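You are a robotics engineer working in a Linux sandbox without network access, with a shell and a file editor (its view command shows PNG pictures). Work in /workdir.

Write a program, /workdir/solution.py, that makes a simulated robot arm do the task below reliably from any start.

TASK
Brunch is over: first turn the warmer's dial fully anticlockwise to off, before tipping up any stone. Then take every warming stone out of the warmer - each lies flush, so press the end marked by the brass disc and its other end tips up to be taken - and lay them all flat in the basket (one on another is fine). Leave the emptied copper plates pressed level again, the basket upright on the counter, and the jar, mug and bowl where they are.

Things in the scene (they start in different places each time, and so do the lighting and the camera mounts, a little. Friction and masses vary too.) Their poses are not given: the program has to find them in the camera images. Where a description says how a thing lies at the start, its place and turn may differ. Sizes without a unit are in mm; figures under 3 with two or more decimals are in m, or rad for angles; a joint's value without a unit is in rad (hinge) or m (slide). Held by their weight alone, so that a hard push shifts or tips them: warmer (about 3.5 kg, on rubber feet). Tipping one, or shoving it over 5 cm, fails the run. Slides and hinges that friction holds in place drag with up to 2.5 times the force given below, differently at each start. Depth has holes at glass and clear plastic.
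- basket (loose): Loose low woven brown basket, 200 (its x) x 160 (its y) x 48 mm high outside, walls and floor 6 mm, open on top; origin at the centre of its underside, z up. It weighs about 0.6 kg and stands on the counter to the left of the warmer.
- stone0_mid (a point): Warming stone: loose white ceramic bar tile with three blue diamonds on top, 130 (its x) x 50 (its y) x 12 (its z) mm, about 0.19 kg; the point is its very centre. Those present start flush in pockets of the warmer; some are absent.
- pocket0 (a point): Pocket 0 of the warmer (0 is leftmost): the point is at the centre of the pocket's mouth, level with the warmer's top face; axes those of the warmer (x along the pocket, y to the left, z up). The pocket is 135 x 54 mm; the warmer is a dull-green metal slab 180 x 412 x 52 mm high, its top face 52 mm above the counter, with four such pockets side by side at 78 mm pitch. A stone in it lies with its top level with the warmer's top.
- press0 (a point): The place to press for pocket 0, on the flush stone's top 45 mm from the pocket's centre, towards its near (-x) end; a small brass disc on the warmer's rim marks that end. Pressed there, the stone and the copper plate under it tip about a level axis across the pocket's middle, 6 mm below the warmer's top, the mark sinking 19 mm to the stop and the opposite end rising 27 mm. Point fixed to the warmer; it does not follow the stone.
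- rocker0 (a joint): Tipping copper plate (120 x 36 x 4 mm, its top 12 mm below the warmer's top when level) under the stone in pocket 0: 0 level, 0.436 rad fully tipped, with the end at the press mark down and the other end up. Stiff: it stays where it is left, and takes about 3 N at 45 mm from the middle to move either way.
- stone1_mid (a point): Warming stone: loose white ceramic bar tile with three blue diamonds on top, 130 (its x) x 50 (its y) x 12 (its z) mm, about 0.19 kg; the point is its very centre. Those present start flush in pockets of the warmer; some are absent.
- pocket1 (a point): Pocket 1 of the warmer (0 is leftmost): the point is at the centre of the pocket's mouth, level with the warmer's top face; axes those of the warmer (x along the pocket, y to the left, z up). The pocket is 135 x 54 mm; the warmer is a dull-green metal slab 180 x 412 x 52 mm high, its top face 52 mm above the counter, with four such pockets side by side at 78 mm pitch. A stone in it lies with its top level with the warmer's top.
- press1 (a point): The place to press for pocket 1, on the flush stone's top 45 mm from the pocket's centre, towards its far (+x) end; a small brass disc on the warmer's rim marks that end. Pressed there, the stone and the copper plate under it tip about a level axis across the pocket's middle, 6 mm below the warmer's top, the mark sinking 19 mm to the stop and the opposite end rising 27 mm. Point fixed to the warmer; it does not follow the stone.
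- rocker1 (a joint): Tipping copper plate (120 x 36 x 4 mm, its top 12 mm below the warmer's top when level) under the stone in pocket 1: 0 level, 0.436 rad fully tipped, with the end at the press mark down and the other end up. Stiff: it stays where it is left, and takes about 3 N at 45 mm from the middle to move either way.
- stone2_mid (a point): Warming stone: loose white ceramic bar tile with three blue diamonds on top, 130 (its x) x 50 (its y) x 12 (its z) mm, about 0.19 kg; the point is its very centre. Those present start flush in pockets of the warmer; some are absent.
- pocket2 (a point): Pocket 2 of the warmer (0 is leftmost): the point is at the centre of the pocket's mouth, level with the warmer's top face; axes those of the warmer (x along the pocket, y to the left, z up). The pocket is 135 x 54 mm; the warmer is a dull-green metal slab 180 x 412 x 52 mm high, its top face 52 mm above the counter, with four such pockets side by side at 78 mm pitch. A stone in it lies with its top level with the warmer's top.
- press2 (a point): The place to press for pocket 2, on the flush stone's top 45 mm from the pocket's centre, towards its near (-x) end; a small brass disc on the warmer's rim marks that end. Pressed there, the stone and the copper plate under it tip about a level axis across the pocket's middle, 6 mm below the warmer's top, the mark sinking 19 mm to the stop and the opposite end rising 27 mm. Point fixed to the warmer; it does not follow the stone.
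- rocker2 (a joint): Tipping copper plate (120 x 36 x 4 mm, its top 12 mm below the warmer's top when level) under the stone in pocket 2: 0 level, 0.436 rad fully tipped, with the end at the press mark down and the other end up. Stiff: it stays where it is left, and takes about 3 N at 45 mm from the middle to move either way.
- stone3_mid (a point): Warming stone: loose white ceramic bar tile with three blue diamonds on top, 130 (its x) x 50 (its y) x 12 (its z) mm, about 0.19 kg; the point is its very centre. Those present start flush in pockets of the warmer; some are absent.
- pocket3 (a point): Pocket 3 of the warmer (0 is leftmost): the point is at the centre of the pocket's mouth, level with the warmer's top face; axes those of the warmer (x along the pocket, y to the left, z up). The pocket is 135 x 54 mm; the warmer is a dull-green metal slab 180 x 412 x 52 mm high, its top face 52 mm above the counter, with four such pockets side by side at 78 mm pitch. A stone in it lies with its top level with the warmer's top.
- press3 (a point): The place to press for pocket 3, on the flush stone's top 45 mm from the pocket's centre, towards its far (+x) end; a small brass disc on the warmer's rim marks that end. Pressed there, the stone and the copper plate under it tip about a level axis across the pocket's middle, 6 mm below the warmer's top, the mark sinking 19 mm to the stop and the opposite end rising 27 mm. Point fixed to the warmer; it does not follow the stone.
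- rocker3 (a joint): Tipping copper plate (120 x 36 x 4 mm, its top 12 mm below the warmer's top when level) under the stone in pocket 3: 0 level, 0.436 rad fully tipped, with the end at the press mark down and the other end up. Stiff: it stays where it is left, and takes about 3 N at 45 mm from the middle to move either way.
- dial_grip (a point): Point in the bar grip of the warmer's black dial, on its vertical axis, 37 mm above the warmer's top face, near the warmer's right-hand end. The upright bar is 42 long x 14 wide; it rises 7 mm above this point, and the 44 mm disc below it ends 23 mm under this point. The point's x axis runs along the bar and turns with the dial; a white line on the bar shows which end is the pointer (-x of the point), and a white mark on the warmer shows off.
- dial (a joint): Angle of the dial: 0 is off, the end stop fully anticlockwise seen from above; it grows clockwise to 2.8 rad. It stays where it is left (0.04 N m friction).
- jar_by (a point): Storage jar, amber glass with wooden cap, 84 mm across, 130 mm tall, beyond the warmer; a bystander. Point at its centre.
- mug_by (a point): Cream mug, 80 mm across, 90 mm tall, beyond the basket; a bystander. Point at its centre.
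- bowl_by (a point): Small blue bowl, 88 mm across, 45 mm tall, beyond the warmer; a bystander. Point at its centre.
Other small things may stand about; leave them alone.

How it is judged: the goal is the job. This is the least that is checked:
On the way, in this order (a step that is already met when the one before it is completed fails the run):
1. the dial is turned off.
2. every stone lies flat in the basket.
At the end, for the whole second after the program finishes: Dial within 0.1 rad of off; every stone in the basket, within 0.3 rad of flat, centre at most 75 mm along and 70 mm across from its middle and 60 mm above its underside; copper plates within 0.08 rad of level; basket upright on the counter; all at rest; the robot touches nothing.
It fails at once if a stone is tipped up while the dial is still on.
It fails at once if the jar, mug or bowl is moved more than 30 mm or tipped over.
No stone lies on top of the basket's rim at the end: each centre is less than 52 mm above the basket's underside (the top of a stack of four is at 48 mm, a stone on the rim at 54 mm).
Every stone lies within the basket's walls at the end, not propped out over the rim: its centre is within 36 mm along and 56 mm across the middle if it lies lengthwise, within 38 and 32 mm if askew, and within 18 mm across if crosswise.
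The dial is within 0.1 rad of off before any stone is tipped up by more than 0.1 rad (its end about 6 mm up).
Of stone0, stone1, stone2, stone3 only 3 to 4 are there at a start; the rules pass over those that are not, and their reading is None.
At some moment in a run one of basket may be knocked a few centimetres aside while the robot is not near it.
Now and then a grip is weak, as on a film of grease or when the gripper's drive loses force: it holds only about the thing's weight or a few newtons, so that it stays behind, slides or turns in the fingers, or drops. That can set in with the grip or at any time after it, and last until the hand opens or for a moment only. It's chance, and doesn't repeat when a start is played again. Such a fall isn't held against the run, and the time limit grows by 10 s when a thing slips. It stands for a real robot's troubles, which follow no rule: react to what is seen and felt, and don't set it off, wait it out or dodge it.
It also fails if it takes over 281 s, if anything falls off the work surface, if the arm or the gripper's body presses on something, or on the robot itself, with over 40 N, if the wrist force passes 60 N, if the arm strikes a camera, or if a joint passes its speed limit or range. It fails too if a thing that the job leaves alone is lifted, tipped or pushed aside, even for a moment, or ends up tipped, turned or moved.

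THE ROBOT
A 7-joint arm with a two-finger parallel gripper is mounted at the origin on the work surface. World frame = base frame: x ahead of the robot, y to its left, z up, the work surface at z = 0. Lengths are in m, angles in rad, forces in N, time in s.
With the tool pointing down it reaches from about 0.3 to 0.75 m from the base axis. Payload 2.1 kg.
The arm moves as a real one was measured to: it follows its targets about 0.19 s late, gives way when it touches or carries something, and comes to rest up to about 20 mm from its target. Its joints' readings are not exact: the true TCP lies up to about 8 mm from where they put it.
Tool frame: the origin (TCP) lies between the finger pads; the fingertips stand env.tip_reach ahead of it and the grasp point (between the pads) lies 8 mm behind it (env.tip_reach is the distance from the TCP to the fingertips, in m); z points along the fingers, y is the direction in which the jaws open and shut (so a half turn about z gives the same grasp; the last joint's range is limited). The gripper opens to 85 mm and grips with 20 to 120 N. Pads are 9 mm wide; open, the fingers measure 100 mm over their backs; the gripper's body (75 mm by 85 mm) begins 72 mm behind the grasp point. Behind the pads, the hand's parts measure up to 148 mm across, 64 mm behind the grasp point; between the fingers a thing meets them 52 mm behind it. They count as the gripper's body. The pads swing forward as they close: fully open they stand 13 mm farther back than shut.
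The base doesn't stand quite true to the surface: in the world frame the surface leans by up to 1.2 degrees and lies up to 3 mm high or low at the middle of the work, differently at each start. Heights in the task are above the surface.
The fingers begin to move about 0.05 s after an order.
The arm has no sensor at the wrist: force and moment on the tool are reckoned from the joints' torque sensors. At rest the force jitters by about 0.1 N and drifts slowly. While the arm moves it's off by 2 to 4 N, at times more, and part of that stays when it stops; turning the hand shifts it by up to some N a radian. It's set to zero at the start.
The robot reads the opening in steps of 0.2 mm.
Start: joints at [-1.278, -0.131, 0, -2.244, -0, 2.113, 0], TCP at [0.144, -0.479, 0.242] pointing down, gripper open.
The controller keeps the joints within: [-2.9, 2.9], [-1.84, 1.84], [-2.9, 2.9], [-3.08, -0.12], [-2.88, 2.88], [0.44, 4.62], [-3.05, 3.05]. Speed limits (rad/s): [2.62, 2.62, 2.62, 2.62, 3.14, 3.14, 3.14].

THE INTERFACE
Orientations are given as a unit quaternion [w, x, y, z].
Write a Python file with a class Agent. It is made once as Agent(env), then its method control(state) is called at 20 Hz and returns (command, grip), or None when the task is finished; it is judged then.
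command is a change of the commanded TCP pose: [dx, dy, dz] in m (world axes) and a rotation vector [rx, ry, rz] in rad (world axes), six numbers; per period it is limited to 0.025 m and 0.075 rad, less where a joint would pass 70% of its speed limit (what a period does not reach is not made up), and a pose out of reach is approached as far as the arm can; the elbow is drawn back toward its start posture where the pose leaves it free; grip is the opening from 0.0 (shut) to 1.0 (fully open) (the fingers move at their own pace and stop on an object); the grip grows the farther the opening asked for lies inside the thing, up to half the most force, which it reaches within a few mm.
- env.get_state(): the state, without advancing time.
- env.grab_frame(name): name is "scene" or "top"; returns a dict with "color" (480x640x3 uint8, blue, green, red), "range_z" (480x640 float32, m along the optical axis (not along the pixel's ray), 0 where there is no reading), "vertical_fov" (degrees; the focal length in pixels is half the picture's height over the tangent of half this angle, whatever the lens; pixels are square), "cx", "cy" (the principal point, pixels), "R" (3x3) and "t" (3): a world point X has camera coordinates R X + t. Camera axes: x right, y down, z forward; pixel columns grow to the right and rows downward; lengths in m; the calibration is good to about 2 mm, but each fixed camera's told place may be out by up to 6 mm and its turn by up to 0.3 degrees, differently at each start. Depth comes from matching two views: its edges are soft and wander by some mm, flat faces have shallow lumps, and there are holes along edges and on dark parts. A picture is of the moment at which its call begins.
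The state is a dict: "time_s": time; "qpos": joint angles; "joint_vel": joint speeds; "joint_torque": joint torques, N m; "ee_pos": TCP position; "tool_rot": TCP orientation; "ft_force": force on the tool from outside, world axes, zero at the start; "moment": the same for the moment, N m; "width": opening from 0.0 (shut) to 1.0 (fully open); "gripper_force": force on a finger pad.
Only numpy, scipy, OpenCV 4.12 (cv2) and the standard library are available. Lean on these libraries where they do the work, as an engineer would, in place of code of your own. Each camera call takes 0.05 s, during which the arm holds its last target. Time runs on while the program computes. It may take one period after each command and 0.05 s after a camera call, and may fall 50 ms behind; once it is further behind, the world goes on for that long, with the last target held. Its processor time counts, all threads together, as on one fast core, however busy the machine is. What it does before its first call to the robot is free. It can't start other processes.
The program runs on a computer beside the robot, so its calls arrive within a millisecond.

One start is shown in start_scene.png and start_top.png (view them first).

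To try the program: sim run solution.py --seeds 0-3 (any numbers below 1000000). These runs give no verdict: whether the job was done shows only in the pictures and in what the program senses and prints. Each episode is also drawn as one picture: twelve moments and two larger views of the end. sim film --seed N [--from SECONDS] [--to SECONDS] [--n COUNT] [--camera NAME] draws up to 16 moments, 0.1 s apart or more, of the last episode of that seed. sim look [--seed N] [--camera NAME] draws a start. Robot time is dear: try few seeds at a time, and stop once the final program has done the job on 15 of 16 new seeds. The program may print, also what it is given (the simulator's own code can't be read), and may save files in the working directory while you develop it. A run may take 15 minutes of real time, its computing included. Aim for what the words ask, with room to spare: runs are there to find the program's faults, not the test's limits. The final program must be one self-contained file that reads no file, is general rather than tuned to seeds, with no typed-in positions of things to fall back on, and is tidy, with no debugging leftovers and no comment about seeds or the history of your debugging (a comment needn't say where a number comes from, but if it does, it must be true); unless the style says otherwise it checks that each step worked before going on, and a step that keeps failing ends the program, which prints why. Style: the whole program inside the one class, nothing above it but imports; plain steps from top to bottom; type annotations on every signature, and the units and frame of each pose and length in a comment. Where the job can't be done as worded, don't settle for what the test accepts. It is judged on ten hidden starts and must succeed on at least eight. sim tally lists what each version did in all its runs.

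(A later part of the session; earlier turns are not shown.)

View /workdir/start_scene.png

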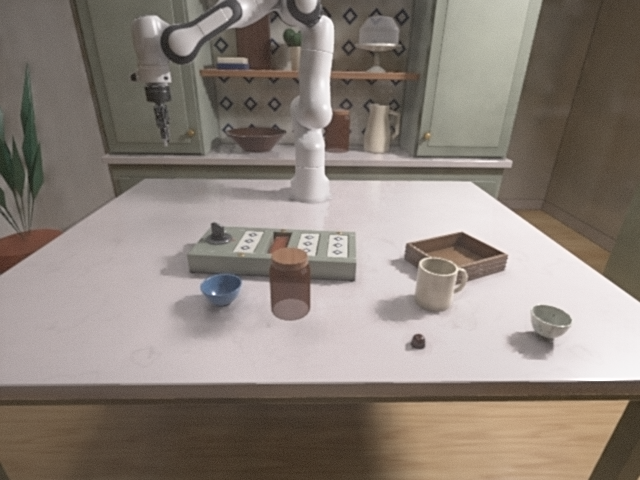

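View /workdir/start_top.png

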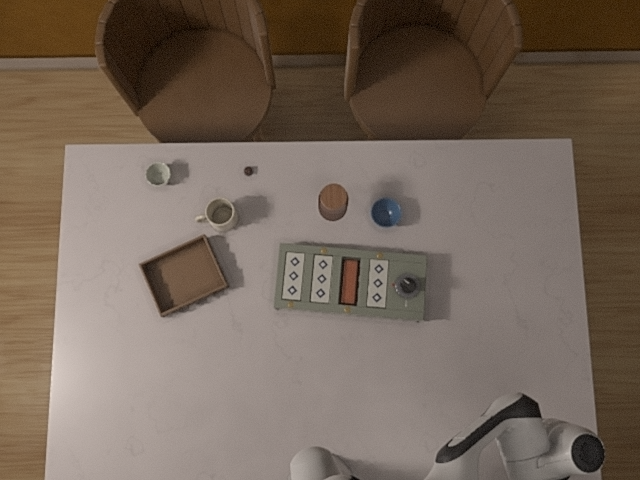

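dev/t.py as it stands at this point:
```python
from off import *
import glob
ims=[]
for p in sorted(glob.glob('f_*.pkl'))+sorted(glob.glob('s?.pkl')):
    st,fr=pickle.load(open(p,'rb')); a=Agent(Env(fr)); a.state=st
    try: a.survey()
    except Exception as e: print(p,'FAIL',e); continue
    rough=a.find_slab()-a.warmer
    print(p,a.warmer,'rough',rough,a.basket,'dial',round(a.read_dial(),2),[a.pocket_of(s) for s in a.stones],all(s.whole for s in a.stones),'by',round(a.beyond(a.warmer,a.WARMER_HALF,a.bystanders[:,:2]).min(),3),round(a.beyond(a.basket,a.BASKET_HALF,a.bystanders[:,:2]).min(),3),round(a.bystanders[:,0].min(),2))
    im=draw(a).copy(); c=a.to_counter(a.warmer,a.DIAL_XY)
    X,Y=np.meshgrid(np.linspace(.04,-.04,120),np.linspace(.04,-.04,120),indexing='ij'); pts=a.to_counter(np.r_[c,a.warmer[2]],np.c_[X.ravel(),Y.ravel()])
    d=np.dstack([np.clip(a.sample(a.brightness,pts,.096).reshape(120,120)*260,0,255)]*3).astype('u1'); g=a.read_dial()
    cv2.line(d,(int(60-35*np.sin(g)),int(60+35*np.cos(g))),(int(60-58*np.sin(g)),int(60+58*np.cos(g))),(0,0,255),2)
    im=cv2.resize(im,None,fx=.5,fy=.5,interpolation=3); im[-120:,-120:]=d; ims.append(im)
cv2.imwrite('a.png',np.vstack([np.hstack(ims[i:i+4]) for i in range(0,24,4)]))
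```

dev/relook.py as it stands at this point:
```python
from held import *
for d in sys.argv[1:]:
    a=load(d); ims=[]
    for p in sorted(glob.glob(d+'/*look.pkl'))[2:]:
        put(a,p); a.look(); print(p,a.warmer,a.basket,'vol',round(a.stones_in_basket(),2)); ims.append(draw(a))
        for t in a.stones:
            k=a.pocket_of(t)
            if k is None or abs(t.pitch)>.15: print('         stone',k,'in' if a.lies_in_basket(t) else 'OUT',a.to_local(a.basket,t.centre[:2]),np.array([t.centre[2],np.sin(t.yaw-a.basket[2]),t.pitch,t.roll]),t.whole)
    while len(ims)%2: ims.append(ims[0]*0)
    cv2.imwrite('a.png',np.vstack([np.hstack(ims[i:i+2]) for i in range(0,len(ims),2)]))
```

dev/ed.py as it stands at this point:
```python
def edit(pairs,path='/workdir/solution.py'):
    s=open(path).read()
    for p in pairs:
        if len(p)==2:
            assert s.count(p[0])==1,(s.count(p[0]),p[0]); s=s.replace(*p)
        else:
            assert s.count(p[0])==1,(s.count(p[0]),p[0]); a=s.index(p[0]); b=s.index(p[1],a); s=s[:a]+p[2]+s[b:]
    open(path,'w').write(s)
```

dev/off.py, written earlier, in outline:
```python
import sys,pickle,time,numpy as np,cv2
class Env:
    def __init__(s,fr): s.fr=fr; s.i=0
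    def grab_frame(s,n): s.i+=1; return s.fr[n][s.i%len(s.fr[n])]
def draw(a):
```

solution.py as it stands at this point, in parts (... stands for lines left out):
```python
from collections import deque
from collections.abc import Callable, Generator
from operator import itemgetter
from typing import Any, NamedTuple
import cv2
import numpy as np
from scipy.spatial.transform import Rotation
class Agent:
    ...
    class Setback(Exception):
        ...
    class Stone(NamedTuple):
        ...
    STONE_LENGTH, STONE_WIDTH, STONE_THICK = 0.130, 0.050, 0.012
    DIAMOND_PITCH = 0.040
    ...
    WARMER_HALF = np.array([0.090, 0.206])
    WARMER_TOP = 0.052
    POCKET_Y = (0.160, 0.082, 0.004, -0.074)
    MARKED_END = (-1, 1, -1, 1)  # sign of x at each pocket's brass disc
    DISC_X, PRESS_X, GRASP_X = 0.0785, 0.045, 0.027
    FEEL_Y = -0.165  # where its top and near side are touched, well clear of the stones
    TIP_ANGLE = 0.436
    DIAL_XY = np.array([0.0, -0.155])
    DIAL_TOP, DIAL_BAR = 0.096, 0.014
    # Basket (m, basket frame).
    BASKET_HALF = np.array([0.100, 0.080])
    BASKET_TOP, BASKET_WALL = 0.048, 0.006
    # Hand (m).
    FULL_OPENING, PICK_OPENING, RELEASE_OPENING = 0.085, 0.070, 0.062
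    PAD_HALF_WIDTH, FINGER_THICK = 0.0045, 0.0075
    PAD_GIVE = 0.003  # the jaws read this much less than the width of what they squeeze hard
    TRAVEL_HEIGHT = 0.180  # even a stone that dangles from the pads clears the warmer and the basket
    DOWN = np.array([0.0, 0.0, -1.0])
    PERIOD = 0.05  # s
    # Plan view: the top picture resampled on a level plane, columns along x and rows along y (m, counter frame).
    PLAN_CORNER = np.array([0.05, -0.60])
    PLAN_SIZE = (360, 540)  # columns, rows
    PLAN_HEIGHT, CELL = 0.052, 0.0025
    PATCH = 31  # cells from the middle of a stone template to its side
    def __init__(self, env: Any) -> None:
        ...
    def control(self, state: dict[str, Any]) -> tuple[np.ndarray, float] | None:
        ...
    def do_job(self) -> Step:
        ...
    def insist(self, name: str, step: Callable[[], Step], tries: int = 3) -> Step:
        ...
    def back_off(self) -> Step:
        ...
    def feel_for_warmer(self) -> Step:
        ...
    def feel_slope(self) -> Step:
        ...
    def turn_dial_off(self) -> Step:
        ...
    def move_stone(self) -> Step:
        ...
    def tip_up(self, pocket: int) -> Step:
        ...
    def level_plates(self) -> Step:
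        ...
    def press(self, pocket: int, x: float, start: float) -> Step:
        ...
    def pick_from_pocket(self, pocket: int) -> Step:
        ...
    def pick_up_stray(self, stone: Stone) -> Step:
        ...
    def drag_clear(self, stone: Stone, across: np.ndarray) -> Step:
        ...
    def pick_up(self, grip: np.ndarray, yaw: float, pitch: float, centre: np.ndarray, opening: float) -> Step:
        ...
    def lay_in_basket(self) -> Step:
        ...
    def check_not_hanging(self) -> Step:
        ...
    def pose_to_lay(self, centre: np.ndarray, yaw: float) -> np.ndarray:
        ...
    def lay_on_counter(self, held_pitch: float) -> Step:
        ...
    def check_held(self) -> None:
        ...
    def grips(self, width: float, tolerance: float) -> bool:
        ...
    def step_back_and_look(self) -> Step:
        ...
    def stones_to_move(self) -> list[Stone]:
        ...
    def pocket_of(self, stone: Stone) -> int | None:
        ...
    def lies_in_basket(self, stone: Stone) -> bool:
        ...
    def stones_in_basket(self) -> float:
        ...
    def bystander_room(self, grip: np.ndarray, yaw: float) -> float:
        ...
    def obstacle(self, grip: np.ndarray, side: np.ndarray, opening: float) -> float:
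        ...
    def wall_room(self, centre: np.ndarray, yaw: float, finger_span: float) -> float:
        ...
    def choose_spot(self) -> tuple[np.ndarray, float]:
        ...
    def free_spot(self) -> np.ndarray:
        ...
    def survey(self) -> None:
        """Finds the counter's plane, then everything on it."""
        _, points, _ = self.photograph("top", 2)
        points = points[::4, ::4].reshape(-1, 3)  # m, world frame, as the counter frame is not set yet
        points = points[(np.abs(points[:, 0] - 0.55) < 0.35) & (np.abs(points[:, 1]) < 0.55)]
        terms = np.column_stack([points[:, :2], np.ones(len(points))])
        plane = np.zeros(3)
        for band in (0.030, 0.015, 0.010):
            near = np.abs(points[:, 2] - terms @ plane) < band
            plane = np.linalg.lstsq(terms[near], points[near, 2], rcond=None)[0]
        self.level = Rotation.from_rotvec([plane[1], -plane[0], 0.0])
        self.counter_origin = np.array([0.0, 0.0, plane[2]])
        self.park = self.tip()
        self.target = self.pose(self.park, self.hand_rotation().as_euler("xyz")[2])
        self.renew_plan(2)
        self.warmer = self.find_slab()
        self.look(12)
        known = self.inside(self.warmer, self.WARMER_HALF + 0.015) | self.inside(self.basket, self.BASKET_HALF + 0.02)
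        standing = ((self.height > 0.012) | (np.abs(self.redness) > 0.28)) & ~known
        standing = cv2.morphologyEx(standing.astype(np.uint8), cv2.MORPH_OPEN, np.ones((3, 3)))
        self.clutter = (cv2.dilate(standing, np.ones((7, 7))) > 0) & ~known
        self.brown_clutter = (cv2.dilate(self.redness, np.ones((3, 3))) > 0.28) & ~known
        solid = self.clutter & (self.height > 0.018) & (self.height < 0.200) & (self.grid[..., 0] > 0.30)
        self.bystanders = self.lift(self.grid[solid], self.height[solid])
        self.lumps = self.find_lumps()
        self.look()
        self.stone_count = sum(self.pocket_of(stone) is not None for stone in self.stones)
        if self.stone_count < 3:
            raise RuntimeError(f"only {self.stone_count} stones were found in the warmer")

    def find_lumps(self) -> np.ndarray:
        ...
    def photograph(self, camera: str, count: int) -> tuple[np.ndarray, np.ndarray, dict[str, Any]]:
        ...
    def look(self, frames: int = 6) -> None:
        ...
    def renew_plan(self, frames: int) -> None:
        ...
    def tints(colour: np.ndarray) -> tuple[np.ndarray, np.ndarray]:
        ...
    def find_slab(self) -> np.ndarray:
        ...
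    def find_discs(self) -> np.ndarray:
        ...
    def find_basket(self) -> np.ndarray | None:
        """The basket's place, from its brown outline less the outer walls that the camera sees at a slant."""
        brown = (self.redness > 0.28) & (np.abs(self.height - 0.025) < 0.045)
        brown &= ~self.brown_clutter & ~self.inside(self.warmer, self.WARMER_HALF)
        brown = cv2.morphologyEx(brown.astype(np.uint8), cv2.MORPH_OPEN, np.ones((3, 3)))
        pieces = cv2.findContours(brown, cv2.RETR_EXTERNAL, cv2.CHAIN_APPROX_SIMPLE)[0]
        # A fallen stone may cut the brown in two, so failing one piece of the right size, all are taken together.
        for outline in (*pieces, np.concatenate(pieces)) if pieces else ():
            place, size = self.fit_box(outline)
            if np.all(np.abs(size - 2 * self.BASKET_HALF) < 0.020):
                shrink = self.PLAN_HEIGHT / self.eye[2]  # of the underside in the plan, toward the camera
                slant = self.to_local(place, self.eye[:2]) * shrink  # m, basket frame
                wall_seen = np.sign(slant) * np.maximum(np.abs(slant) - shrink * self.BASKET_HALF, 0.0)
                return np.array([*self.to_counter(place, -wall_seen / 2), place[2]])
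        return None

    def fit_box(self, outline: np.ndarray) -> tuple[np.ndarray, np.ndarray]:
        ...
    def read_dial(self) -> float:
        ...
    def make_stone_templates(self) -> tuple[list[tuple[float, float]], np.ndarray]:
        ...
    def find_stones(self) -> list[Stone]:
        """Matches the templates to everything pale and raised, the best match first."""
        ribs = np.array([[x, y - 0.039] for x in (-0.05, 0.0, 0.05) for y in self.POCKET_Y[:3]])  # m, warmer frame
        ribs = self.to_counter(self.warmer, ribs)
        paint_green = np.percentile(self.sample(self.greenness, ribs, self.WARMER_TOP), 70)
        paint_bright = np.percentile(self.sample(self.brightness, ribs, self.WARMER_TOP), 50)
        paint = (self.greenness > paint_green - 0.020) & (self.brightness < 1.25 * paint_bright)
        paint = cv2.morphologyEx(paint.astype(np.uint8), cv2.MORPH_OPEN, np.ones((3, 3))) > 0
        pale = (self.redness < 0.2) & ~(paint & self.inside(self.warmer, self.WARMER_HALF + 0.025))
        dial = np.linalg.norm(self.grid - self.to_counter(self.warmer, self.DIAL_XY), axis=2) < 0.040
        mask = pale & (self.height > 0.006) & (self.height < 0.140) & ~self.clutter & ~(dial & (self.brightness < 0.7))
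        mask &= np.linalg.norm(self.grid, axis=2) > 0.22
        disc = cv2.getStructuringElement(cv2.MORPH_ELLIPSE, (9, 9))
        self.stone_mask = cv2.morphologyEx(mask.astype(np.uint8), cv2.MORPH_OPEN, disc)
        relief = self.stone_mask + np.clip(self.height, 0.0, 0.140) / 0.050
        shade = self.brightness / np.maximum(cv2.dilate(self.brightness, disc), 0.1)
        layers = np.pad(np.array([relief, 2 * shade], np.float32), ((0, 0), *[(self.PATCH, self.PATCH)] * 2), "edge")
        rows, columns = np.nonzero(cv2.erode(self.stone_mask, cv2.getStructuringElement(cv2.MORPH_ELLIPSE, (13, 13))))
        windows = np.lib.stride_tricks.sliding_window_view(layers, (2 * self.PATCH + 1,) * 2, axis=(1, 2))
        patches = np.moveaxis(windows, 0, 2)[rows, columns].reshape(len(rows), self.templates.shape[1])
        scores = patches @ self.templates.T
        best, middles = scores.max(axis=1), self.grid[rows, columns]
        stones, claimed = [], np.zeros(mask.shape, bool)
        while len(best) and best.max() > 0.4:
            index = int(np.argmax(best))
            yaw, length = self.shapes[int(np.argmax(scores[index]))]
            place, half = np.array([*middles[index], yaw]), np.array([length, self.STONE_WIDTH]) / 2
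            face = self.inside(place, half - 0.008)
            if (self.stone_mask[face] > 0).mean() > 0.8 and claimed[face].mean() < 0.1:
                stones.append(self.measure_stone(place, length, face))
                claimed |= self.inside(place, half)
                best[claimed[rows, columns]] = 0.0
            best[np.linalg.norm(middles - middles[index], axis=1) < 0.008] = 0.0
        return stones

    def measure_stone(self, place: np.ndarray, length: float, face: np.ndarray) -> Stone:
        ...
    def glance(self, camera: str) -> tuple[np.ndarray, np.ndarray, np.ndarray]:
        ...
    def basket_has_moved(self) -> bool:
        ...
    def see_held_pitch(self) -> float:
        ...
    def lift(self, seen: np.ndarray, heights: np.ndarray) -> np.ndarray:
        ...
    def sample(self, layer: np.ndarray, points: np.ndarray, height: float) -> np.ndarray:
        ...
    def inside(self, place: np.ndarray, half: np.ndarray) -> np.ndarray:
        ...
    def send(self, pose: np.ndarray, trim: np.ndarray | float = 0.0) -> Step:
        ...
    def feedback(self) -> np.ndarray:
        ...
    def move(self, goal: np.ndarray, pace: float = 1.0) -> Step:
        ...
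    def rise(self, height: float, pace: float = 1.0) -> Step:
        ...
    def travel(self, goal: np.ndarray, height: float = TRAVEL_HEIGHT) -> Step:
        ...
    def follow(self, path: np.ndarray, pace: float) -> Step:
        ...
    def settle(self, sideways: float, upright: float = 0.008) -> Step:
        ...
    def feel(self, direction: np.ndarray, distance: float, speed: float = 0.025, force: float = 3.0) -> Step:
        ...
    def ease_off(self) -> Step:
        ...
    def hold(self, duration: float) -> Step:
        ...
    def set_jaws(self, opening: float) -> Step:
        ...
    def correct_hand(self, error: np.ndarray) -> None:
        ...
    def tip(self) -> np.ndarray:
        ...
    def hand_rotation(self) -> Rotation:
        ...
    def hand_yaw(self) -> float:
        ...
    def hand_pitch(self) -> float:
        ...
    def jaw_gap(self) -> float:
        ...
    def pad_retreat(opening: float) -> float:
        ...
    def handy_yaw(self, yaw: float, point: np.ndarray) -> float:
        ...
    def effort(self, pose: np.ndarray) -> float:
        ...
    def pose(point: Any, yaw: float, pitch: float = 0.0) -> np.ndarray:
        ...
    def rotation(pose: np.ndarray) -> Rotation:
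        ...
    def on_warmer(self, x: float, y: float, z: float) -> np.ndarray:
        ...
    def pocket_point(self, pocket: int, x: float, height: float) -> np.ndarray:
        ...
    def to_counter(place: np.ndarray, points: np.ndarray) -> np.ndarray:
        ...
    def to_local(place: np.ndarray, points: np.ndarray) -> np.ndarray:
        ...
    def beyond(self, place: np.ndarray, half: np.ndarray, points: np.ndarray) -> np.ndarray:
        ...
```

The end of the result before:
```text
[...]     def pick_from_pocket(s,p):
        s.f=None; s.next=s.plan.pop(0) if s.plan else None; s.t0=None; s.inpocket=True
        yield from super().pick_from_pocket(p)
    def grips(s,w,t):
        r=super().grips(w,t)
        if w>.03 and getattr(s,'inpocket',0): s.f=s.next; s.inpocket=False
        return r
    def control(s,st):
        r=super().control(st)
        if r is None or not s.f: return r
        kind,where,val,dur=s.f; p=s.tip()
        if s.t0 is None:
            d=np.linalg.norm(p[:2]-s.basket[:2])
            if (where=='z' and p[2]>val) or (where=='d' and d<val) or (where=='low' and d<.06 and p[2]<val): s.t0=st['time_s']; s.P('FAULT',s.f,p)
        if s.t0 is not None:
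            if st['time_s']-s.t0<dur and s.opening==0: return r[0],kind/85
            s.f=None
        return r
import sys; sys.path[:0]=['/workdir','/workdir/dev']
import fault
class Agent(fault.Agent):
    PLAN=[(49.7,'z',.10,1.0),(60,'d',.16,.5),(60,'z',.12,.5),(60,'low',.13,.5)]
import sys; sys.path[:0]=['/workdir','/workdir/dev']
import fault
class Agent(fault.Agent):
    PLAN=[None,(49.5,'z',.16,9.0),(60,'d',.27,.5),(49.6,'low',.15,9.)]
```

```bash
cd /workdir/dev && cp ../solution.py v4.py && python3 t.py > before.txt; python3 relook.py r85525 r280596 r461058 r254090 r31709 > rb.txt; python3 - <<'E'
from ed import edit
edit([
("    BASKET_TOP, BASKET_WALL = 0.048, 0.006\n","    BASKET_TOP, BASKET_WALL = 0.048, 0.006\n    BROWN = 0.14  # redness above which a face is the basket's rather than the counter's or a stone's\n"),
("(np.abs(self.redness) > 0.28)) & ~known","(np.abs(self.redness) > 2 * self.BROWN)) & ~known"),
("np.ones((3, 3))) > 0.28) & ~known","np.ones((3, 3))) > self.BROWN) & ~known"),
("brown = (self.redness > 0.28) &","brown = (self.redness > self.BROWN) &"),
("pale = (self.redness < 0.2) &","pale = (self.redness < self.BROWN) &"),
])
E
python3 t.py > after.txt; python3 relook.py r85525 r280596 r461058 r254090 r31709 > ra.txt; cat after.txt; echo; paste <(cut -d']' -f3 before.txt) <(cut -d']' -f3 after.txt); diff rb.txt ra.txt | head -150
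```

```text
f_124923.pkl [ 0.546 -0.184 -0.273] rough [0.002 0.004 0.013] [0.52  0.39  2.795] dial 2.02 [2, 1, 0, 3] True by 0.037 0.045 0.67
f_125758.pkl [ 0.64  -0.18  -0.337] rough [-0.001  0.005  0.004] [0.528 0.385 1.736] dial 2.1 [3, 0, 1, 2] True by 0.04 0.025 0.65
f_131522.pkl [ 0.551 -0.178 -0.057] rough [0.002 0.002 0.003] [0.508 0.346 1.872] dial 2.04 [1, 2, 3, 0] True by 0.027 0.048 0.66
f_136537.pkl [ 0.576 -0.092 -0.372] rough [0.    0.003 0.011] [0.512 0.382 0.405] dial 2.42 [0, 3, 2, 1] True by 0.025 0.096 0.67
f_140779.pkl [ 0.636 -0.065 -0.131] rough [-0.     0.001 -0.017] [0.334 0.313 1.068] dial 1.92 [0, 2, 1, 3] True by 0.045 0.259 0.7
f_171513.pkl [ 0.55  -0.223  0.34 ] rough [-0.     0.004 -0.018] [0.471 0.384 2.214] dial 1.78 [0, 1, 3] True by 0.114 0.124 0.69
f_197874.pkl [ 0.548 -0.19  -0.262] rough [0.001 0.001 0.009] [0.428 0.387 0.745] dial 1.76 [3, 0, 1] True by 0.043 0.212 0.68
f_220251.pkl [ 0.569 -0.103 -0.12 ] rough [-0.001  0.003  0.002] [0.435 0.314 2.652] dial 1.8 [0, 2, 3, 1] True by 0.059 0.133 0.7
f_222088.pkl [ 0.53  -0.222 -0.283] rough [ 0.001  0.001 -0.017] [0.554 0.412 2.437] dial 1.72 [2, 0, 3] True by 0.107 0.119 0.69
f_239881.pkl [ 0.44  -0.265 -0.37 ] rough [ 0.001  0.001 -0.007] [0.44  0.237 1.541] dial 1.86 [0, 1, 2, 3] True by 0.093 0.122 0.64
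f_294211.pkl [ 0.541 -0.001  0.009] rough [ 0.004 -0.    -0.009] [0.532 0.364 1.536] dial 1.84 [0, 1, 2] True by 0.059 0.05 0.66
f_324474.pkl [ 0.5   -0.083 -0.165] rough [0.001 0.003 0.012] [0.485 0.356 2.801] dial 2.0 [1, 3, 2, 0] True by 0.12 0.103 0.68
f_366675.pkl [ 0.617 -0.066  0.458] rough [-0.    -0.001 -0.01 ] [0.53  0.451 0.374] dial 1.68 [1, 3, 0] True by 0.038 0.089 0.69
f_368129.pkl [ 0.575 -0.106  0.038] rough [-0.001  0.003  0.003] [0.435 0.441 0.184] dial 1.86 [0, 2, 3, 1] True by 0.025 0.151 0.69
f_38333.pkl [ 0.49  -0.133 -0.058] rough [0.001 0.001 0.034] [0.392 0.457 1.205] dial 2.14 [2, 1, 0, 3] True by 0.115 0.285 0.71
f_414592.pkl [ 0.474 -0.11   0.01 ] rough [-0.002  0.    -0.01 ] [0.506 0.371 1.816] dial 2.16 [0, 1, 3, 2] True by 0.158 0.035 0.64
f_426994.pkl [ 0.584 -0.199 -0.112] rough [-0.002  0.004 -0.005] [0.515 0.474 2.652] dial 1.96 [3, 1, 2, 0] True by 0.057 0.147 0.69
f_446896.pkl [ 0.574 -0.054 -0.014] rough [-0.001  0.002 -0.007] [0.562 0.323 1.628] dial 2.32 [1, 3, 0] True by 0.038 0.043 0.69
f_451470.pkl [ 0.544 -0.137  0.334] rough [ 0.     0.001 -0.001] [0.449 0.36  1.909] dial 2.6 [2, 1, 3] True by 0.08 0.076 0.65
f_463497.pkl [ 0.562 -0.126 -0.15 ] rough [0.001 0.002 0.   ] [0.522 0.44  0.549] dial 2.42 [1, 3, 0] True by 0.074 0.116 0.67
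f_467628.pkl [ 0.495 -0.249 -0.103] rough [0.001 0.003 0.007] [0.53  0.268 0.658] dial 1.88 [2, 1, 3, 0] True by 0.096 0.036 0.7
f_488065.pkl [ 0.57  -0.176  0.25 ] rough [-0.002  0.001 -0.002] [0.479 0.345 0.616] dial 2.6 [2, 0, 1, 3] True by 0.045 0.081 0.65
f_520043.pkl [ 0.632 -0.185 -0.226] rough [ 0.002  0.    -0.007] [0.376 0.322 0.762] dial 2.52 [0, 1, 3, 2] True by 0.059 0.128 0.68
f_648037.pkl [ 0.477 -0.172  0.091] rough [ 0.001  0.004 -0.009] [0.523 0.479 1.822] dial 2.06 [3, 1, 2] True by 0.134 0.04 0.65
s0.pkl [ 0.486 -0.107 -0.455] rough [-0.001  0.003 -0.   ] [0.517 0.388 1.605] dial 1.88 [0, 1, 2, 3] True by 0.108 0.066 0.67
s1.pkl [ 0.598 -0.142  0.268] rough [ 0.004  0.004 -0.017] [0.52  0.411 1.544] dial 2.6 [0, 2, 1, 3] True by 0.038 0.06 0.66
s2.pkl [ 0.54  -0.203 -0.555] rough [ 0.001  0.003 -0.002] [0.349 0.394 0.087] dial 1.94 [1, 0, 2, 3] True by 0.062 0.235 0.69
s3.pkl [ 0.512 -0.232  0.033] rough [ 0.001  0.003 -0.02 ] [0.379 0.461 1.789] dial 2.22 [0, 2, 3] True by 0.097 0.161 0.67
s4.pkl [ 0.57  -0.038 -0.176] rough [-0.001  0.004  0.001] [0.447 0.337 2.726] dial 2.46 [0, 1, 3, 2] True by 0.047 0.167 0.7
s5.pkl [ 0.558 -0.147 -0.565] rough [0.002 0.003 0.002] [0.575 0.227 1.673] dial 1.9 [0, 1, 3] True by 0.045 0.035 0.7
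s6.pkl [ 0.479 -0.069  0.017] rough [0.    0.004 0.   ] [0.353 0.359 2.09 ] dial 2.1 [2, 1, 0] True by 0.126 0.17 0.69
s7.pkl [ 0.638 -0.111 -0.033] rough [-0.001  0.001 -0.016] [0.338 0.289 1.853] dial 1.76 [0, 1, 3] True by 0.031 0.203 0.65

 [0.519 0.39  2.793	 [0.52  0.39  2.795
 [0.528 0.384 1.736	 [0.528 0.385 1.736
 [0.508 0.345 1.872	 [0.508 0.346 1.872
f_136537.pkl FAIL the basket was not found	 [0.512 0.382 0.405
 [0.334 0.313 1.066	 [0.334 0.313 1.068
 [0.471 0.384 2.214	 [0.471 0.384 2.214
 [0.426 0.389 0.738	 [0.428 0.387 0.745
 [0.434 0.314 2.649	 [0.435 0.314 2.652
 [0.553 0.414 2.439	 [0.554 0.412 2.437
 [0.44  0.238 1.531	 [0.44  0.237 1.541
 [0.531 0.363 1.54 	 [0.532 0.364 1.536
 [0.483 0.357 2.799	 [0.485 0.356 2.801
f_366675.pkl FAIL the basket was not found	 [0.53  0.451 0.374
 [0.435 0.441 0.183	 [0.435 0.441 0.184
 [0.389 0.458 1.215	 [0.392 0.457 1.205
 [0.505 0.37  1.816	 [0.506 0.371 1.816
 [0.513 0.475 2.654	 [0.515 0.474 2.652
 [0.565 0.326 1.633	 [0.562 0.323 1.628
 [0.449 0.36  1.91 	 [0.449 0.36  1.909
 [0.522 0.439 0.546	 [0.522 0.44  0.549
 [0.532 0.271 0.652	 [0.53  0.268 0.658
 [0.483 0.345 0.675	 [0.479 0.345 0.616
 [0.375 0.322 0.774	 [0.376 0.322 0.762
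 [0.523 0.48  1.831	 [0.523 0.479 1.822
 [0.518 0.39  1.571	 [0.517 0.388 1.605
 [0.52  0.411 1.544	 [0.52  0.411 1.544
 [0.35  0.394 0.091	 [0.349 0.394 0.087
 [0.379 0.46  1.784	 [0.379 0.461 1.789
 [0.447 0.337 2.723	 [0.447 0.337 2.726
 [0.571 0.227 1.67 	 [0.575 0.227 1.673
 [0.353 0.359 2.09 	 [0.353 0.359 2.09 
 [0.338 0.289 1.853	 [0.338 0.289 1.853
1,58c1,58
< r85525/02_look.pkl [ 0.57  -0.038 -0.177] [0.447 0.337 2.723] vol 0.04
< r85525/05_look.pkl [ 0.57  -0.038 -0.176] [0.446 0.337 2.723] vol 0.05
< r85525/08_look.pkl [ 0.57  -0.038 -0.176] [0.447 0.337 2.723] vol 0.81
<          stone None in [ 0.002 -0.001] [ 0.011  0.001  0.006 -0.014] True
< r85525/11_look.pkl [ 0.57  -0.038 -0.176] [0.446 0.337 2.723] vol 0.95
<          stone None in [ 0.001 -0.001] [ 0.012  0.001  0.009 -0.063] True
<          stone None OUT [0.231 0.021] [ 0.005 -0.042 -0.034  0.038] True
< r85525/14_look.pkl [ 0.57  -0.038 -0.177] [0.447 0.337 2.723] vol 1.8
<          stone None in [0.002 0.001] [ 0.023  0.003  0.02  -0.11 ] True
< r85525/15_look.pkl [ 0.57  -0.038 -0.176] [0.447 0.337 2.726] vol 1.81
<          stone None in [0.002 0.001] [ 0.023 -0.007 -0.021 -0.072] True
<          stone 2 OUT [-0.257  0.291] [ 0.043  0.239 -0.384  0.008] True
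< r85525/18_look.pkl [ 0.57  -0.039 -0.176] [0.447 0.337 2.723] vol 1.72
<          stone None in [0.002 0.001] [ 0.022 -0.002 -0.009 -0.081] True
< r85525/21_look.pkl [ 0.57  -0.039 -0.176] [0.447 0.337 2.726] vol 1.7
<          stone None in [0.002 0.001] [ 0.023  0.003  0.027 -0.085] True
<          stone None OUT [-0.011  0.204] [ 0.005 -0.036  0.018 -0.004] True
< r85525/24_look.pkl [ 0.57  -0.039 -0.176] [0.447 0.337 2.726] vol 2.73
<          stone None in [-0.002 -0.001] [ 0.034  0.003  0.029 -0.047] True
< r85525/27_look.pkl [ 0.57  -0.039 -0.176] [0.446 0.337 2.726] vol 3.7
<          stone None in [-0.002  0.002] [ 0.045 -0.036  0.009  0.009] True
< r85525/28_look.pkl [ 0.57  -0.039 -0.177] [0.446 0.337 2.726] vol 3.79
<          stone None in [-0.002  0.002] [ 0.047 -0.036  0.01  -0.019] True
< r280596/02_look.pkl [ 0.558 -0.147 -0.566] [0.631 0.212 1.681] vol 0.0
< r280596/04_look.pkl [ 0.558 -0.147 -0.565] [0.631 0.212 1.681] vol 0.0
<          stone None OUT [-0.08   0.213] [ 0.004  0.031  0.025 -0.031] True
< r280596/07_look.pkl [ 0.558 -0.147 -0.564] [0.631 0.212 1.681] vol 0.78
<          stone None in [0.001 0.001] [ 0.011 -0.01  -0.018 -0.038] True
< r280596/08_look.pkl [ 0.558 -0.147 -0.565] [0.631 0.214 1.681] vol 3.35
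<          stone None OUT [-0.038  0.029] [ 0.038 -0.049 -0.225 -0.221] True
< r280596/09_look.pkl [ 0.558 -0.147 -0.565] [0.631 0.214 1.679] vol 0.94
<          stone None in [-0.     0.002] [ 0.012 -0.006 -0.01  -0.064] True
< r280596/12_look.pkl [ 0.558 -0.147 -0.565] [0.631 0.213 1.678] vol 1.81
<          stone None in [0.001 0.001] [ 0.023 -0.003 -0.006 -0.012] True
< r280596/13_look.pkl [ 0.558 -0.147 -0.564] [0.631 0.214 1.679] vol 1.78
<          stone None in [0.001 0.001] [ 0.023 -0.008 -0.019 -0.038] True
<          stone 3 OUT [-0.411  0.155] [0.045 0.773 0.372 0.052] True
< r280596/16_look.pkl [ 0.558 -0.147 -0.564] [0.631 0.214 1.679] vol 3.11
<          stone None in [-0.001  0.014] [ 0.035 -0.067  0.033 -0.072] True
< r280596/17_look.pkl [ 0.558 -0.147 -0.566] [0.631 0.214 1.681] vol 3.14
<          stone None in [-0.001  0.014] [ 0.035 -0.069  0.033 -0.127] True
< r461058/02_look.pkl [ 0.598 -0.142  0.268] [0.52  0.411 1.544] vol 0.0
< r461058/03_look.pkl [ 0.598 -0.143  0.267] [0.493 0.377 1.541] vol 0.02
<          stone None OUT [-0.202 -0.072] [ 0.005  0.969 -0.003  0.026] True
< r461058/06_look.pkl [ 0.598 -0.143  0.267] [0.493 0.377 1.541] vol 1.0
<          stone None in [-0.003  0.004] [ 0.013  0.029 -0.014 -0.058] True
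< r461058/07_look.pkl [ 0.598 -0.143  0.267] [0.493 0.377 1.539] vol 2.1
<          stone None in [ 0.005 -0.004] [ 0.024  0.064 -0.027 -0.052] True
< r461058/08_look.pkl [ 0.598 -0.143  0.266] [0.493 0.377 1.539] vol 2.12
<          stone None in [ 0.005 -0.004] [ 0.023  0.062 -0.039 -0.059] True
<          stone 2 OUT [-0.513 -0.115] [ 0.043 -0.957  0.356 -0.088] True
< r461058/11_look.pkl [ 0.598 -0.143  0.266] [0.494 0.377 1.549] vol 3.3
<          stone None in [-0.     0.008] [ 0.035 -0.082  0.006 -0.076] True
< r461058/14_look.pkl [ 0.598 -0.143  0.267] [0.494 0.377 1.544] vol 4.59
<          stone None in [0.005 0.002] [ 0.048  0.023 -0.026 -0.002] True
< r461058/15_look.pkl [ 0.598 -0.143  0.267] [0.494 0.377 1.54 ] vol 4.49
<          stone None in [0.005 0.002] [ 0.047  0.028 -0.026  0.   ] True
< r254090/02_look.pkl [ 0.512 -0.232  0.032] [0.379 0.46  1.789] vol 0.0
---
> r85525/02_look.pkl [ 0.57  -0.038 -0.177] [0.447 0.337 2.726] vol 0.0
> r85525/05_look.pkl [ 0.57  -0.038 -0.176] [0.447 0.337 2.726] vol 0.0
> r85525/08_look.pkl [ 0.57  -0.038 -0.176] [0.447 0.337 2.729] vol 0.8
>          stone None in [ 0.002 -0.001] [ 0.011 -0.04   0.005  0.002] True
> r85525/11_look.pkl [ 0.57  -0.038 -0.176] [0.447 0.337 2.726] vol 0.91
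>          stone None in [ 0.002 -0.001] [ 0.012 -0.036  0.01  -0.052] True
>          stone None OUT [0.232 0.021] [ 0.005 -0.044 -0.034  0.038] True
> r85525/14_look.pkl [ 0.57  -0.038 -0.177] [0.447 0.337 2.727] vol 1.74
>          stone None in [0.002 0.001] [ 0.023 -0.     0.02  -0.11 ] True
> r85525/15_look.pkl [ 0.57  -0.038 -0.176] [0.447 0.337 2.729] vol 1.74
>          stone None in [0.002 0.001] [ 0.023 -0.011 -0.021 -0.072] True
>          stone 2 OUT [-0.256  0.292] [ 0.043  0.235 -0.384  0.008] True
> r85525/18_look.pkl [ 0.57  -0.039 -0.176] [0.447 0.337 2.726] vol 1.66
>          stone None in [0.002 0.001] [ 0.022 -0.005 -0.009 -0.081] True
> r85525/21_look.pkl [ 0.57  -0.039 -0.176] [0.447 0.337 2.729] vol 1.66
>          stone None in [0.002 0.001] [ 0.023 -0.001  0.027 -0.085] True
>          stone None OUT [-0.01   0.204] [ 0.005 -0.04   0.018 -0.004] True
> r85525/24_look.pkl [ 0.57  -0.039 -0.176] [0.447 0.337 2.729] vol 2.66
>          stone None in [-0.001 -0.001] [ 0.034 -0.001  0.029 -0.047] True
> r85525/27_look.pkl [ 0.57  -0.039 -0.176] [0.447 0.337 2.729] vol 3.59
>          stone None in [-0.001  0.001] [ 0.045 -0.04   0.009  0.009] True
> r85525/28_look.pkl [ 0.57  -0.039 -0.177] [0.447 0.337 2.729] vol 3.69
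>          stone None in [-0.001  0.002] [ 0.047 -0.039  0.01  -0.019] True
> r280596/02_look.pkl [ 0.558 -0.147 -0.566] [0.635 0.212 1.679] vol 0.0
> r280596/04_look.pkl [ 0.558 -0.147 -0.565] [0.635 0.212 1.679] vol 0.0
>          stone None OUT [-0.08   0.216] [ 0.004  0.033  0.025 -0.031] True
> r280596/07_look.pkl [ 0.558 -0.147 -0.564] [0.635 0.212 1.681] vol 0.77
>          stone None in [0.001 0.005] [ 0.011 -0.01  -0.018 -0.038] True
> r280596/08_look.pkl [ 0.558 -0.147 -0.565] [0.634 0.214 1.672] vol 3.32
>          stone None OUT [-0.039  0.032] [ 0.038 -0.04  -0.225 -0.221] True
> r280596/09_look.pkl [ 0.558 -0.147 -0.565] [0.634 0.213 1.674] vol 0.93
>          stone None in [0.    0.005] [ 0.012 -0.    -0.01  -0.064] True
> r280596/12_look.pkl [ 0.558 -0.147 -0.565] [0.634 0.214 1.679] vol 1.77
>          stone None in [0.002 0.005] [ 0.023 -0.005 -0.006 -0.012] True
> r280596/13_look.pkl [ 0.558 -0.147 -0.564] [0.634 0.213 1.678] vol 1.75
>          stone None in [0.002 0.005] [ 0.023 -0.006 -0.019 -0.038] True
>          stone 3 OUT [-0.411  0.158] [0.045 0.774 0.372 0.052] True
> r280596/16_look.pkl [ 0.558 -0.147 -0.564] [0.634 0.214 1.679] vol 3.07
>          stone None in [-0.001  0.017] [ 0.035 -0.067  0.033 -0.072] True
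> r280596/17_look.pkl [ 0.558 -0.147 -0.566] [0.634 0.214 1.679] vol 3.09
>          stone None in [-0.001  0.017] [ 0.035 -0.067  0.033 -0.127] True
> r461058/02_look.pkl [ 0.598 -0.142  0.268] [0.52  0.411 1.545] vol 0.0
> r461058/03_look.pkl [ 0.598 -0.143  0.267] [0.494 0.377 1.547] vol 0.01
>          stone None OUT [-0.202 -0.07 ] [ 0.005  0.967 -0.003  0.026] True
> r461058/06_look.pkl [ 0.598 -0.143  0.267] [0.494 0.377 1.548] vol 0.95
>          stone None in [-0.004  0.005] [ 0.013  0.022 -0.014 -0.058] True
> r461058/07_look.pkl [ 0.598 -0.143  0.267] [0.494 0.377 1.548] vol 2.04
>          stone None in [ 0.005 -0.004] [ 0.024  0.055 -0.027 -0.052] True
> r461058/08_look.pkl [ 0.598 -0.143  0.266] [0.494 0.377 1.547] vol 2.05
>          stone None in [ 0.005 -0.004] [ 0.023  0.054 -0.039 -0.059] True
>          stone 2 OUT [-0.515 -0.11 ] [ 0.043 -0.96   0.356 -0.088] True
> r461058/11_look.pkl [ 0.598 -0.143  0.266] [0.494 0.377 1.548] vol 3.22
>          stone None in [-0.     0.007] [ 0.035 -0.081  0.006 -0.076] True
> r461058/14_look.pkl [ 0.598 -0.143  0.267] [0.494 0.377 1.552] vol 4.44
>          stone None in [0.005 0.002] [ 0.048  0.015 -0.026 -0.002] True
> r461058/15_look.pkl [ 0.598 -0.143  0.267] [0.494 0.377 1.552] vol 4.34
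>          stone None in [0.005 0.002] [ 0.047  0.015 -0.026  0.   ] True
> r254090/02_look.pkl [ 0.512 -0.232  0.032] [0.379 0.46  1.787] vol 0.0
60,79c60,79
< r254090/08_look.pkl [ 0.512 -0.232  0.034] [0.335 0.457 1.792] vol 0.92
<          stone None in [-0.003  0.002] [ 0.012 -0.009  0.038 -0.014] True
< r254090/11_look.pkl [ 0.512 -0.232  0.032] [0.335 0.457 1.796] vol 1.73
<          stone None in [-0.001  0.002] [ 0.023  0.021  0.017 -0.009] True
< r254090/14_look.pkl [ 0.512 -0.232  0.034] [0.335 0.457 1.792] vol 2.91
<          stone None in [0.007 0.003] [ 0.036 -0.01   0.034 -0.079] True
< r254090/15_look.pkl [ 0.512 -0.232  0.034] [0.335 0.457 1.789] vol 2.95
<          stone None in [0.007 0.003] [ 0.036 -0.009 -0.002 -0.09 ] True
< r31709/02_look.pkl [ 0.479 -0.069  0.017] [0.353 0.399 2.09 ] vol 0.0
< r31709/05_look.pkl [ 0.479 -0.07   0.019] [0.352 0.401 2.09 ] vol 0.94
<          stone None in [-0.005  0.004] [ 0.013 -0.03   0.     0.03 ] True
< r31709/08_look.pkl [ 0.479 -0.07   0.019] [0.352 0.401 2.085] vol 1.86
<          stone None in [-0.     0.007] [ 0.024 -0.031 -0.047  0.011] True
< r31709/09_look.pkl [ 0.479 -0.07   0.018] [0.352 0.401 2.085] vol 1.88
<          stone None in [0.    0.007] [ 0.024 -0.03  -0.037  0.051] True
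<          stone 2 OUT [-0.465  0.125] [ 0.043 -0.879  0.369  0.067] True
< r31709/12_look.pkl [ 0.479 -0.071  0.017] [0.352 0.401 2.093] vol 3.1
<          stone None in [-0.     0.002] [ 0.035 -0.036 -0.019  0.057] True
< r31709/13_look.pkl [ 0.479 -0.071  0.016] [0.352 0.401 2.09 ] vol 3.1
<          stone None in [-0.     0.002] [ 0.035 -0.031 -0.007  0.057] True
---
> r254090/08_look.pkl [ 0.512 -0.232  0.034] [0.335 0.457 1.789] vol 0.88
>          stone None in [-0.003  0.003] [ 0.012 -0.007  0.038 -0.014] True
> r254090/11_look.pkl [ 0.512 -0.232  0.032] [0.335 0.457 1.789] vol 1.68
>          stone None in [-0.001  0.003] [ 0.023  0.027  0.017 -0.009] True
> r254090/14_look.pkl [ 0.512 -0.232  0.034] [0.335 0.457 1.789] vol 2.78
>          stone None in [0.007 0.004] [ 0.036 -0.007  0.034 -0.079] True
> r254090/15_look.pkl [ 0.512 -0.232  0.034] [0.335 0.457 1.789] vol 2.81
>          stone None in [0.007 0.004] [ 0.036 -0.009 -0.002 -0.09 ] True
> r31709/02_look.pkl [ 0.479 -0.069  0.017] [0.354 0.398 2.093] vol 0.0
> r31709/05_look.pkl [ 0.479 -0.07   0.019] [0.354 0.398 2.09 ] vol 0.91
```

```bash
cd /workdir/dev && cat > t3.py <<'E'
from off import *
ims=[]
for p in ['f_136537','f_366675','f_488065','s0','s5','f_446896','f_38333','f_467628']:
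    st,fr=pickle.load(open(p+'.pkl','rb')); a=Agent(Env(fr)); a.state=st; a.survey()
    c=((a.basket[:2]-a.PLAN_CORNER)/a.CELL).astype(int)
    im=np.dstack([np.clip(a.redness*500+40,0,255)]*3).astype('u1'); im[(a.redness>.14)&(a.redness<.28),0]=0
    im=cv2.resize(im,None,fx=3,fy=3,interpolation=0)
    q=a.to_counter(a.basket,a.BASKET_HALF*[[1,1],[1,-1],[-1,-1],[-1,1]]); q=a.eye[:2]+(q-a.eye[:2])*(a.eye[2]-.052)/(a.eye[2]-.048)
    cv2.polylines(im,[np.round(((q-a.PLAN_CORNER)/a.CELL*3+1)*16).astype('i4')],True,(0,0,255),1,cv2.LINE_AA,4)
    ims.append(im[c[1]*3-210:c[1]*3+210,c[0]*3-210:c[0]*3+210])
cv2.imwrite('a.png',np.vstack([np.hstack(ims[:4]),np.hstack(ims[4:])]))
E
python3 t3.py
```

View /workdir/dev/a.png

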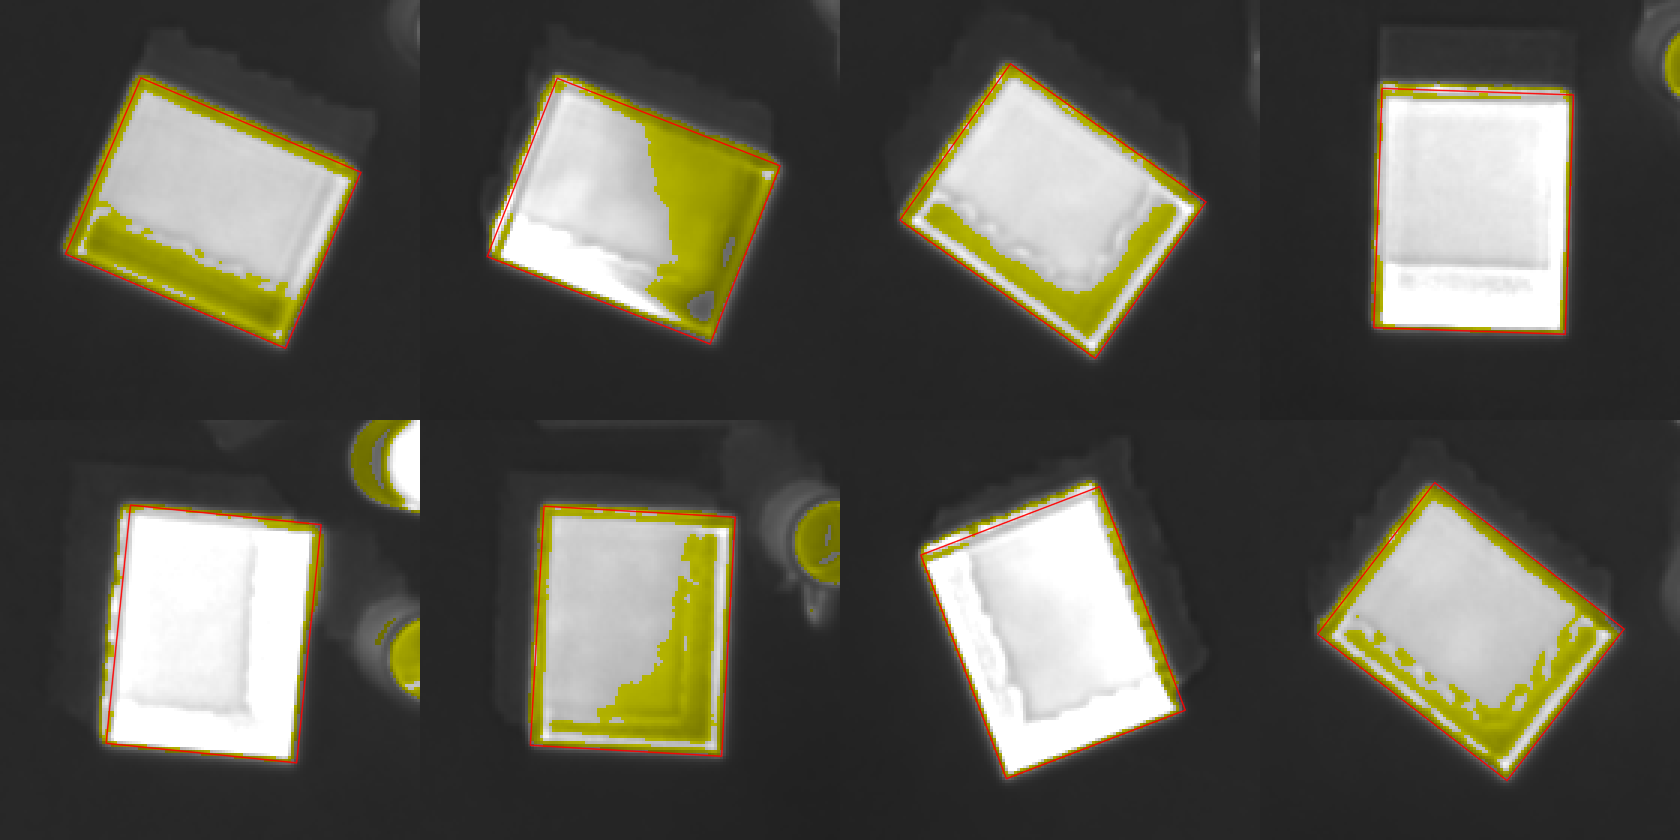

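```bash
cd /workdir/dev && sed -i 's/BROWN = 0.14 /BROWN = 0.12 /' ../solution.py && cat > t4.py <<'E'
from off import *
import glob
for p in sorted(glob.glob('f_*.pkl'))+sorted(glob.glob('s?.pkl')):
    st,fr=pickle.load(open(p,'rb')); a=Agent(Env(fr)); a.state=st; a.survey()
    out=[]; fb=a.fit_box
    def f(o):
        r=fb(o); out.append(r[1]); return r
    a.fit_box=f; a.find_basket()
    sm=[np.percentile(a.redness[a.inside(np.r_[s.centre[:2],s.yaw],np.array([.06,.02]))],98) for s in a.stones]
    discs=np.column_stack([np.array(a.MARKED_END)*a.DISC_X,a.POCKET_Y]); br=np.clip(a.redness-.15,0,None)*(a.greenness>0)
    print(p,len(out),out[-1],a.basket,'stone red',round(max(sm),2),len(a.stones),round(a.stones_in_basket(),2),'brass',np.array([br[np.linalg.norm(a.grid-a.to_counter(a.warmer,d),axis=2)<.008].sum() for d in discs]).round(1),a.basket_has_moved(), round(a.beyond(a.basket,a.BASKET_HALF,a.grid[a.brown_clutter]).min(),3))
E
python3 t4.py; python3 relook.py r85525 r280596 r461058 r254090 r31709 > ra.txt; grep -c stone ra.txt rb.txt; diff <(grep -o "stone \S* \S*" ra.txt) <(grep -o "stone \S* \S*" rb.txt); grep -o "vol.*" ra.txt | tr '\n' ' '
```

```text
f_124923.pkl 1 [0.204 0.169] [0.52  0.39  2.794] stone red -0.0 4 0.0 brass [6.4 6.4 6.7 6.1] False 0.042
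f_125758.pkl 1 [0.207 0.17 ] [0.528 0.385 1.736] stone red 0.03 4 0.0 brass [6.  6.1 6.5 6.1] False 0.035
f_131522.pkl 1 [0.205 0.168] [0.508 0.346 1.872] stone red -0.0 4 0.0 brass [6.  7.2 6.6 6.6] False 0.041
f_136537.pkl 1 [0.205 0.165] [0.512 0.382 0.405] stone red -0.04 4 0.0 brass [3.1 3.5 3.  3.4] False 0.105
f_140779.pkl 1 [0.204 0.163] [0.334 0.313 1.064] stone red -0.0 4 0.0 brass [5.6 5.8 6.  5.8] False 0.207
f_171513.pkl 1 [0.206 0.169] [0.471 0.384 2.206] stone red 0.02 3 0.0 brass [6.4 6.8 7.5 6.7] False 0.128
f_197874.pkl 1 [0.207 0.164] [0.428 0.387 0.744] stone red -0.03 3 0.0 brass [3.1 3.5 3.5 3.9] False 0.146
f_220251.pkl 1 [0.204 0.169] [0.435 0.313 2.652] stone red 0.03 4 0.0 brass [7.1 6.9 7.2 7.2] False 0.129
f_222088.pkl 1 [0.205 0.174] [0.554 0.411 2.443] stone red -0.05 3 0.01 brass [4.9 4.8 5.1 4.5] False 0.123
f_239881.pkl 1 [0.206 0.165] [0.44  0.237 1.534] stone red -0.03 4 0.0 brass [5.4 6.1 5.7 6.1] False 0.12
f_294211.pkl 1 [0.206 0.164] [0.532 0.364 1.534] stone red -0.02 3 0.0 brass [4.1 4.5 4.9 4. ] False 0.047
f_324474.pkl 1 [0.205 0.168] [0.485 0.356 2.797] stone red -0.05 4 0.0 brass [5.  5.2 5.9 5.1] False 0.113
f_366675.pkl 1 [0.209 0.167] [0.53  0.451 0.374] stone red -0.01 3 0.0 brass [2.6 6.2 6.6 6.1] False 0.092
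f_368129.pkl 1 [0.207 0.171] [0.435 0.441 0.184] stone red -0.02 4 0.0 brass [5.6 5.4 5.9 5.9] False 0.152
f_38333.pkl 1 [0.211 0.164] [0.392 0.457 1.197] stone red -0.02 4 0.0 brass [4.4 4.  4.7 3.9] False 0.107
f_414592.pkl 1 [0.205 0.167] [0.506 0.371 1.816] stone red -0.0 4 0.0 brass [4.8 5.2 5.4 4.9] False 0.031
f_426994.pkl 1 [0.203 0.171] [0.515 0.474 2.652] stone red -0.05 4 0.0 brass [4.1 4.4 4.5 3.8] False 0.099
f_446896.pkl 1 [0.204 0.165] [0.562 0.323 1.623] stone red -0.02 3 0.0 brass [4.4 4.4 4.8 3.5] False 0.042
f_451470.pkl 1 [0.207 0.17 ] [0.449 0.36  1.904] stone red 0.01 3 0.0 brass [6.9 7.1 7.2 7. ] False 0.08
f_463497.pkl 1 [0.208 0.165] [0.522 0.44  0.549] stone red 0.01 3 0.0 brass [5.8 6.1 6.4 6.3] False 0.117
f_467628.pkl 1 [0.207 0.162] [0.53  0.268 0.656] stone red -0.04 4 0.0 brass [2.5 2.4 3.  2.4] False 0.042
f_488065.pkl 1 [0.206 0.164] [0.479 0.345 0.618] stone red -0.02 4 0.0 brass [4.4 4.5 4.9 4.4] False 0.087
f_520043.pkl 1 [0.206 0.165] [0.376 0.321 0.759] stone red -0.0 4 0.0 brass [6.  6.  6.1 5.7] False 0.132
f_648037.pkl 1 [0.209 0.17 ] [0.524 0.479 1.822] stone red 0.02 3 0.0 brass [6.  6.3 6.4 6.1] False 0.049
s0.pkl 1 [0.208 0.164] [0.518 0.388 1.606] stone red -0.03 4 0.0 brass [4.5 4.3 5.  4.5] False 0.07
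s1.pkl 1 [0.208 0.164] [0.521 0.411 1.544] stone red 0.02 4 0.0 brass [6.5 6.9 7.  6.4] False 0.06
s2.pkl 1 [0.205 0.168] [0.349 0.395 0.089] stone red -0.05 4 0.0 brass [5.  4.9 5.5 5.1] False 0.228
s3.pkl 1 [0.208 0.167] [0.379 0.461 1.789] stone red 0.05 3 0.0 brass [6.3 6.7 6.4 6.5] False 0.123
s4.pkl 1 [0.204 0.169] [0.447 0.336 2.723] stone red -0.04 4 0.01 brass [5.  4.9 5.4 5.1] False 0.165
s5.pkl 1 [0.205 0.176] [0.575 0.228 1.67 ] stone red -0.01 3 0.0 brass [6.3 5.6 6.3 5.5] False 0.03
s6.pkl 1 [0.205 0.164] [0.353 0.359 2.09 ] stone red 0.02 3 0.0 brass [4.  3.9 4.4 3.8] False 0.174
s7.pkl 1 [0.205 0.165] [0.338 0.289 1.853] stone red 0.01 3 0.0 brass [5.7 5.7 5.7 5.2] False 0.216
ra.txt:12
rb.txt:39
12a13,39
> stone None OUT
> stone None in
> stone None OUT
> stone None in
> stone None in
> stone None in
> stone 3 OUT
> stone None in
> stone None in
> stone None OUT
> stone None in
> stone None in
> stone None in
> stone 2 OUT
> stone None in
> stone None in
> stone None in
> stone None in
> stone None in
> stone None in
> stone None in
> stone None in
> stone None in
> stone None in
> stone 2 OUT
> stone None in
> stone None in
vol 0.0 vol 0.0 vol 0.8 vol 0.89 vol 1.72 vol 1.73 vol 1.65 vol 1.64 vol 2.64 vol 3.56 vol 3.66 
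Traceback (most recent call last):
  File "/workdir/dev/relook.py", line 5, in <module>
    put(a,p); a.look(); print(p,a.warmer,a.basket,'vol',round(a.stones_in_basket(),2)); ims.append(draw(a))
              ~~~~~~^^
  File "/workdir/solution.py", line 581, in look
    raise RuntimeError("the basket was not found")
RuntimeError: the basket was not found
```

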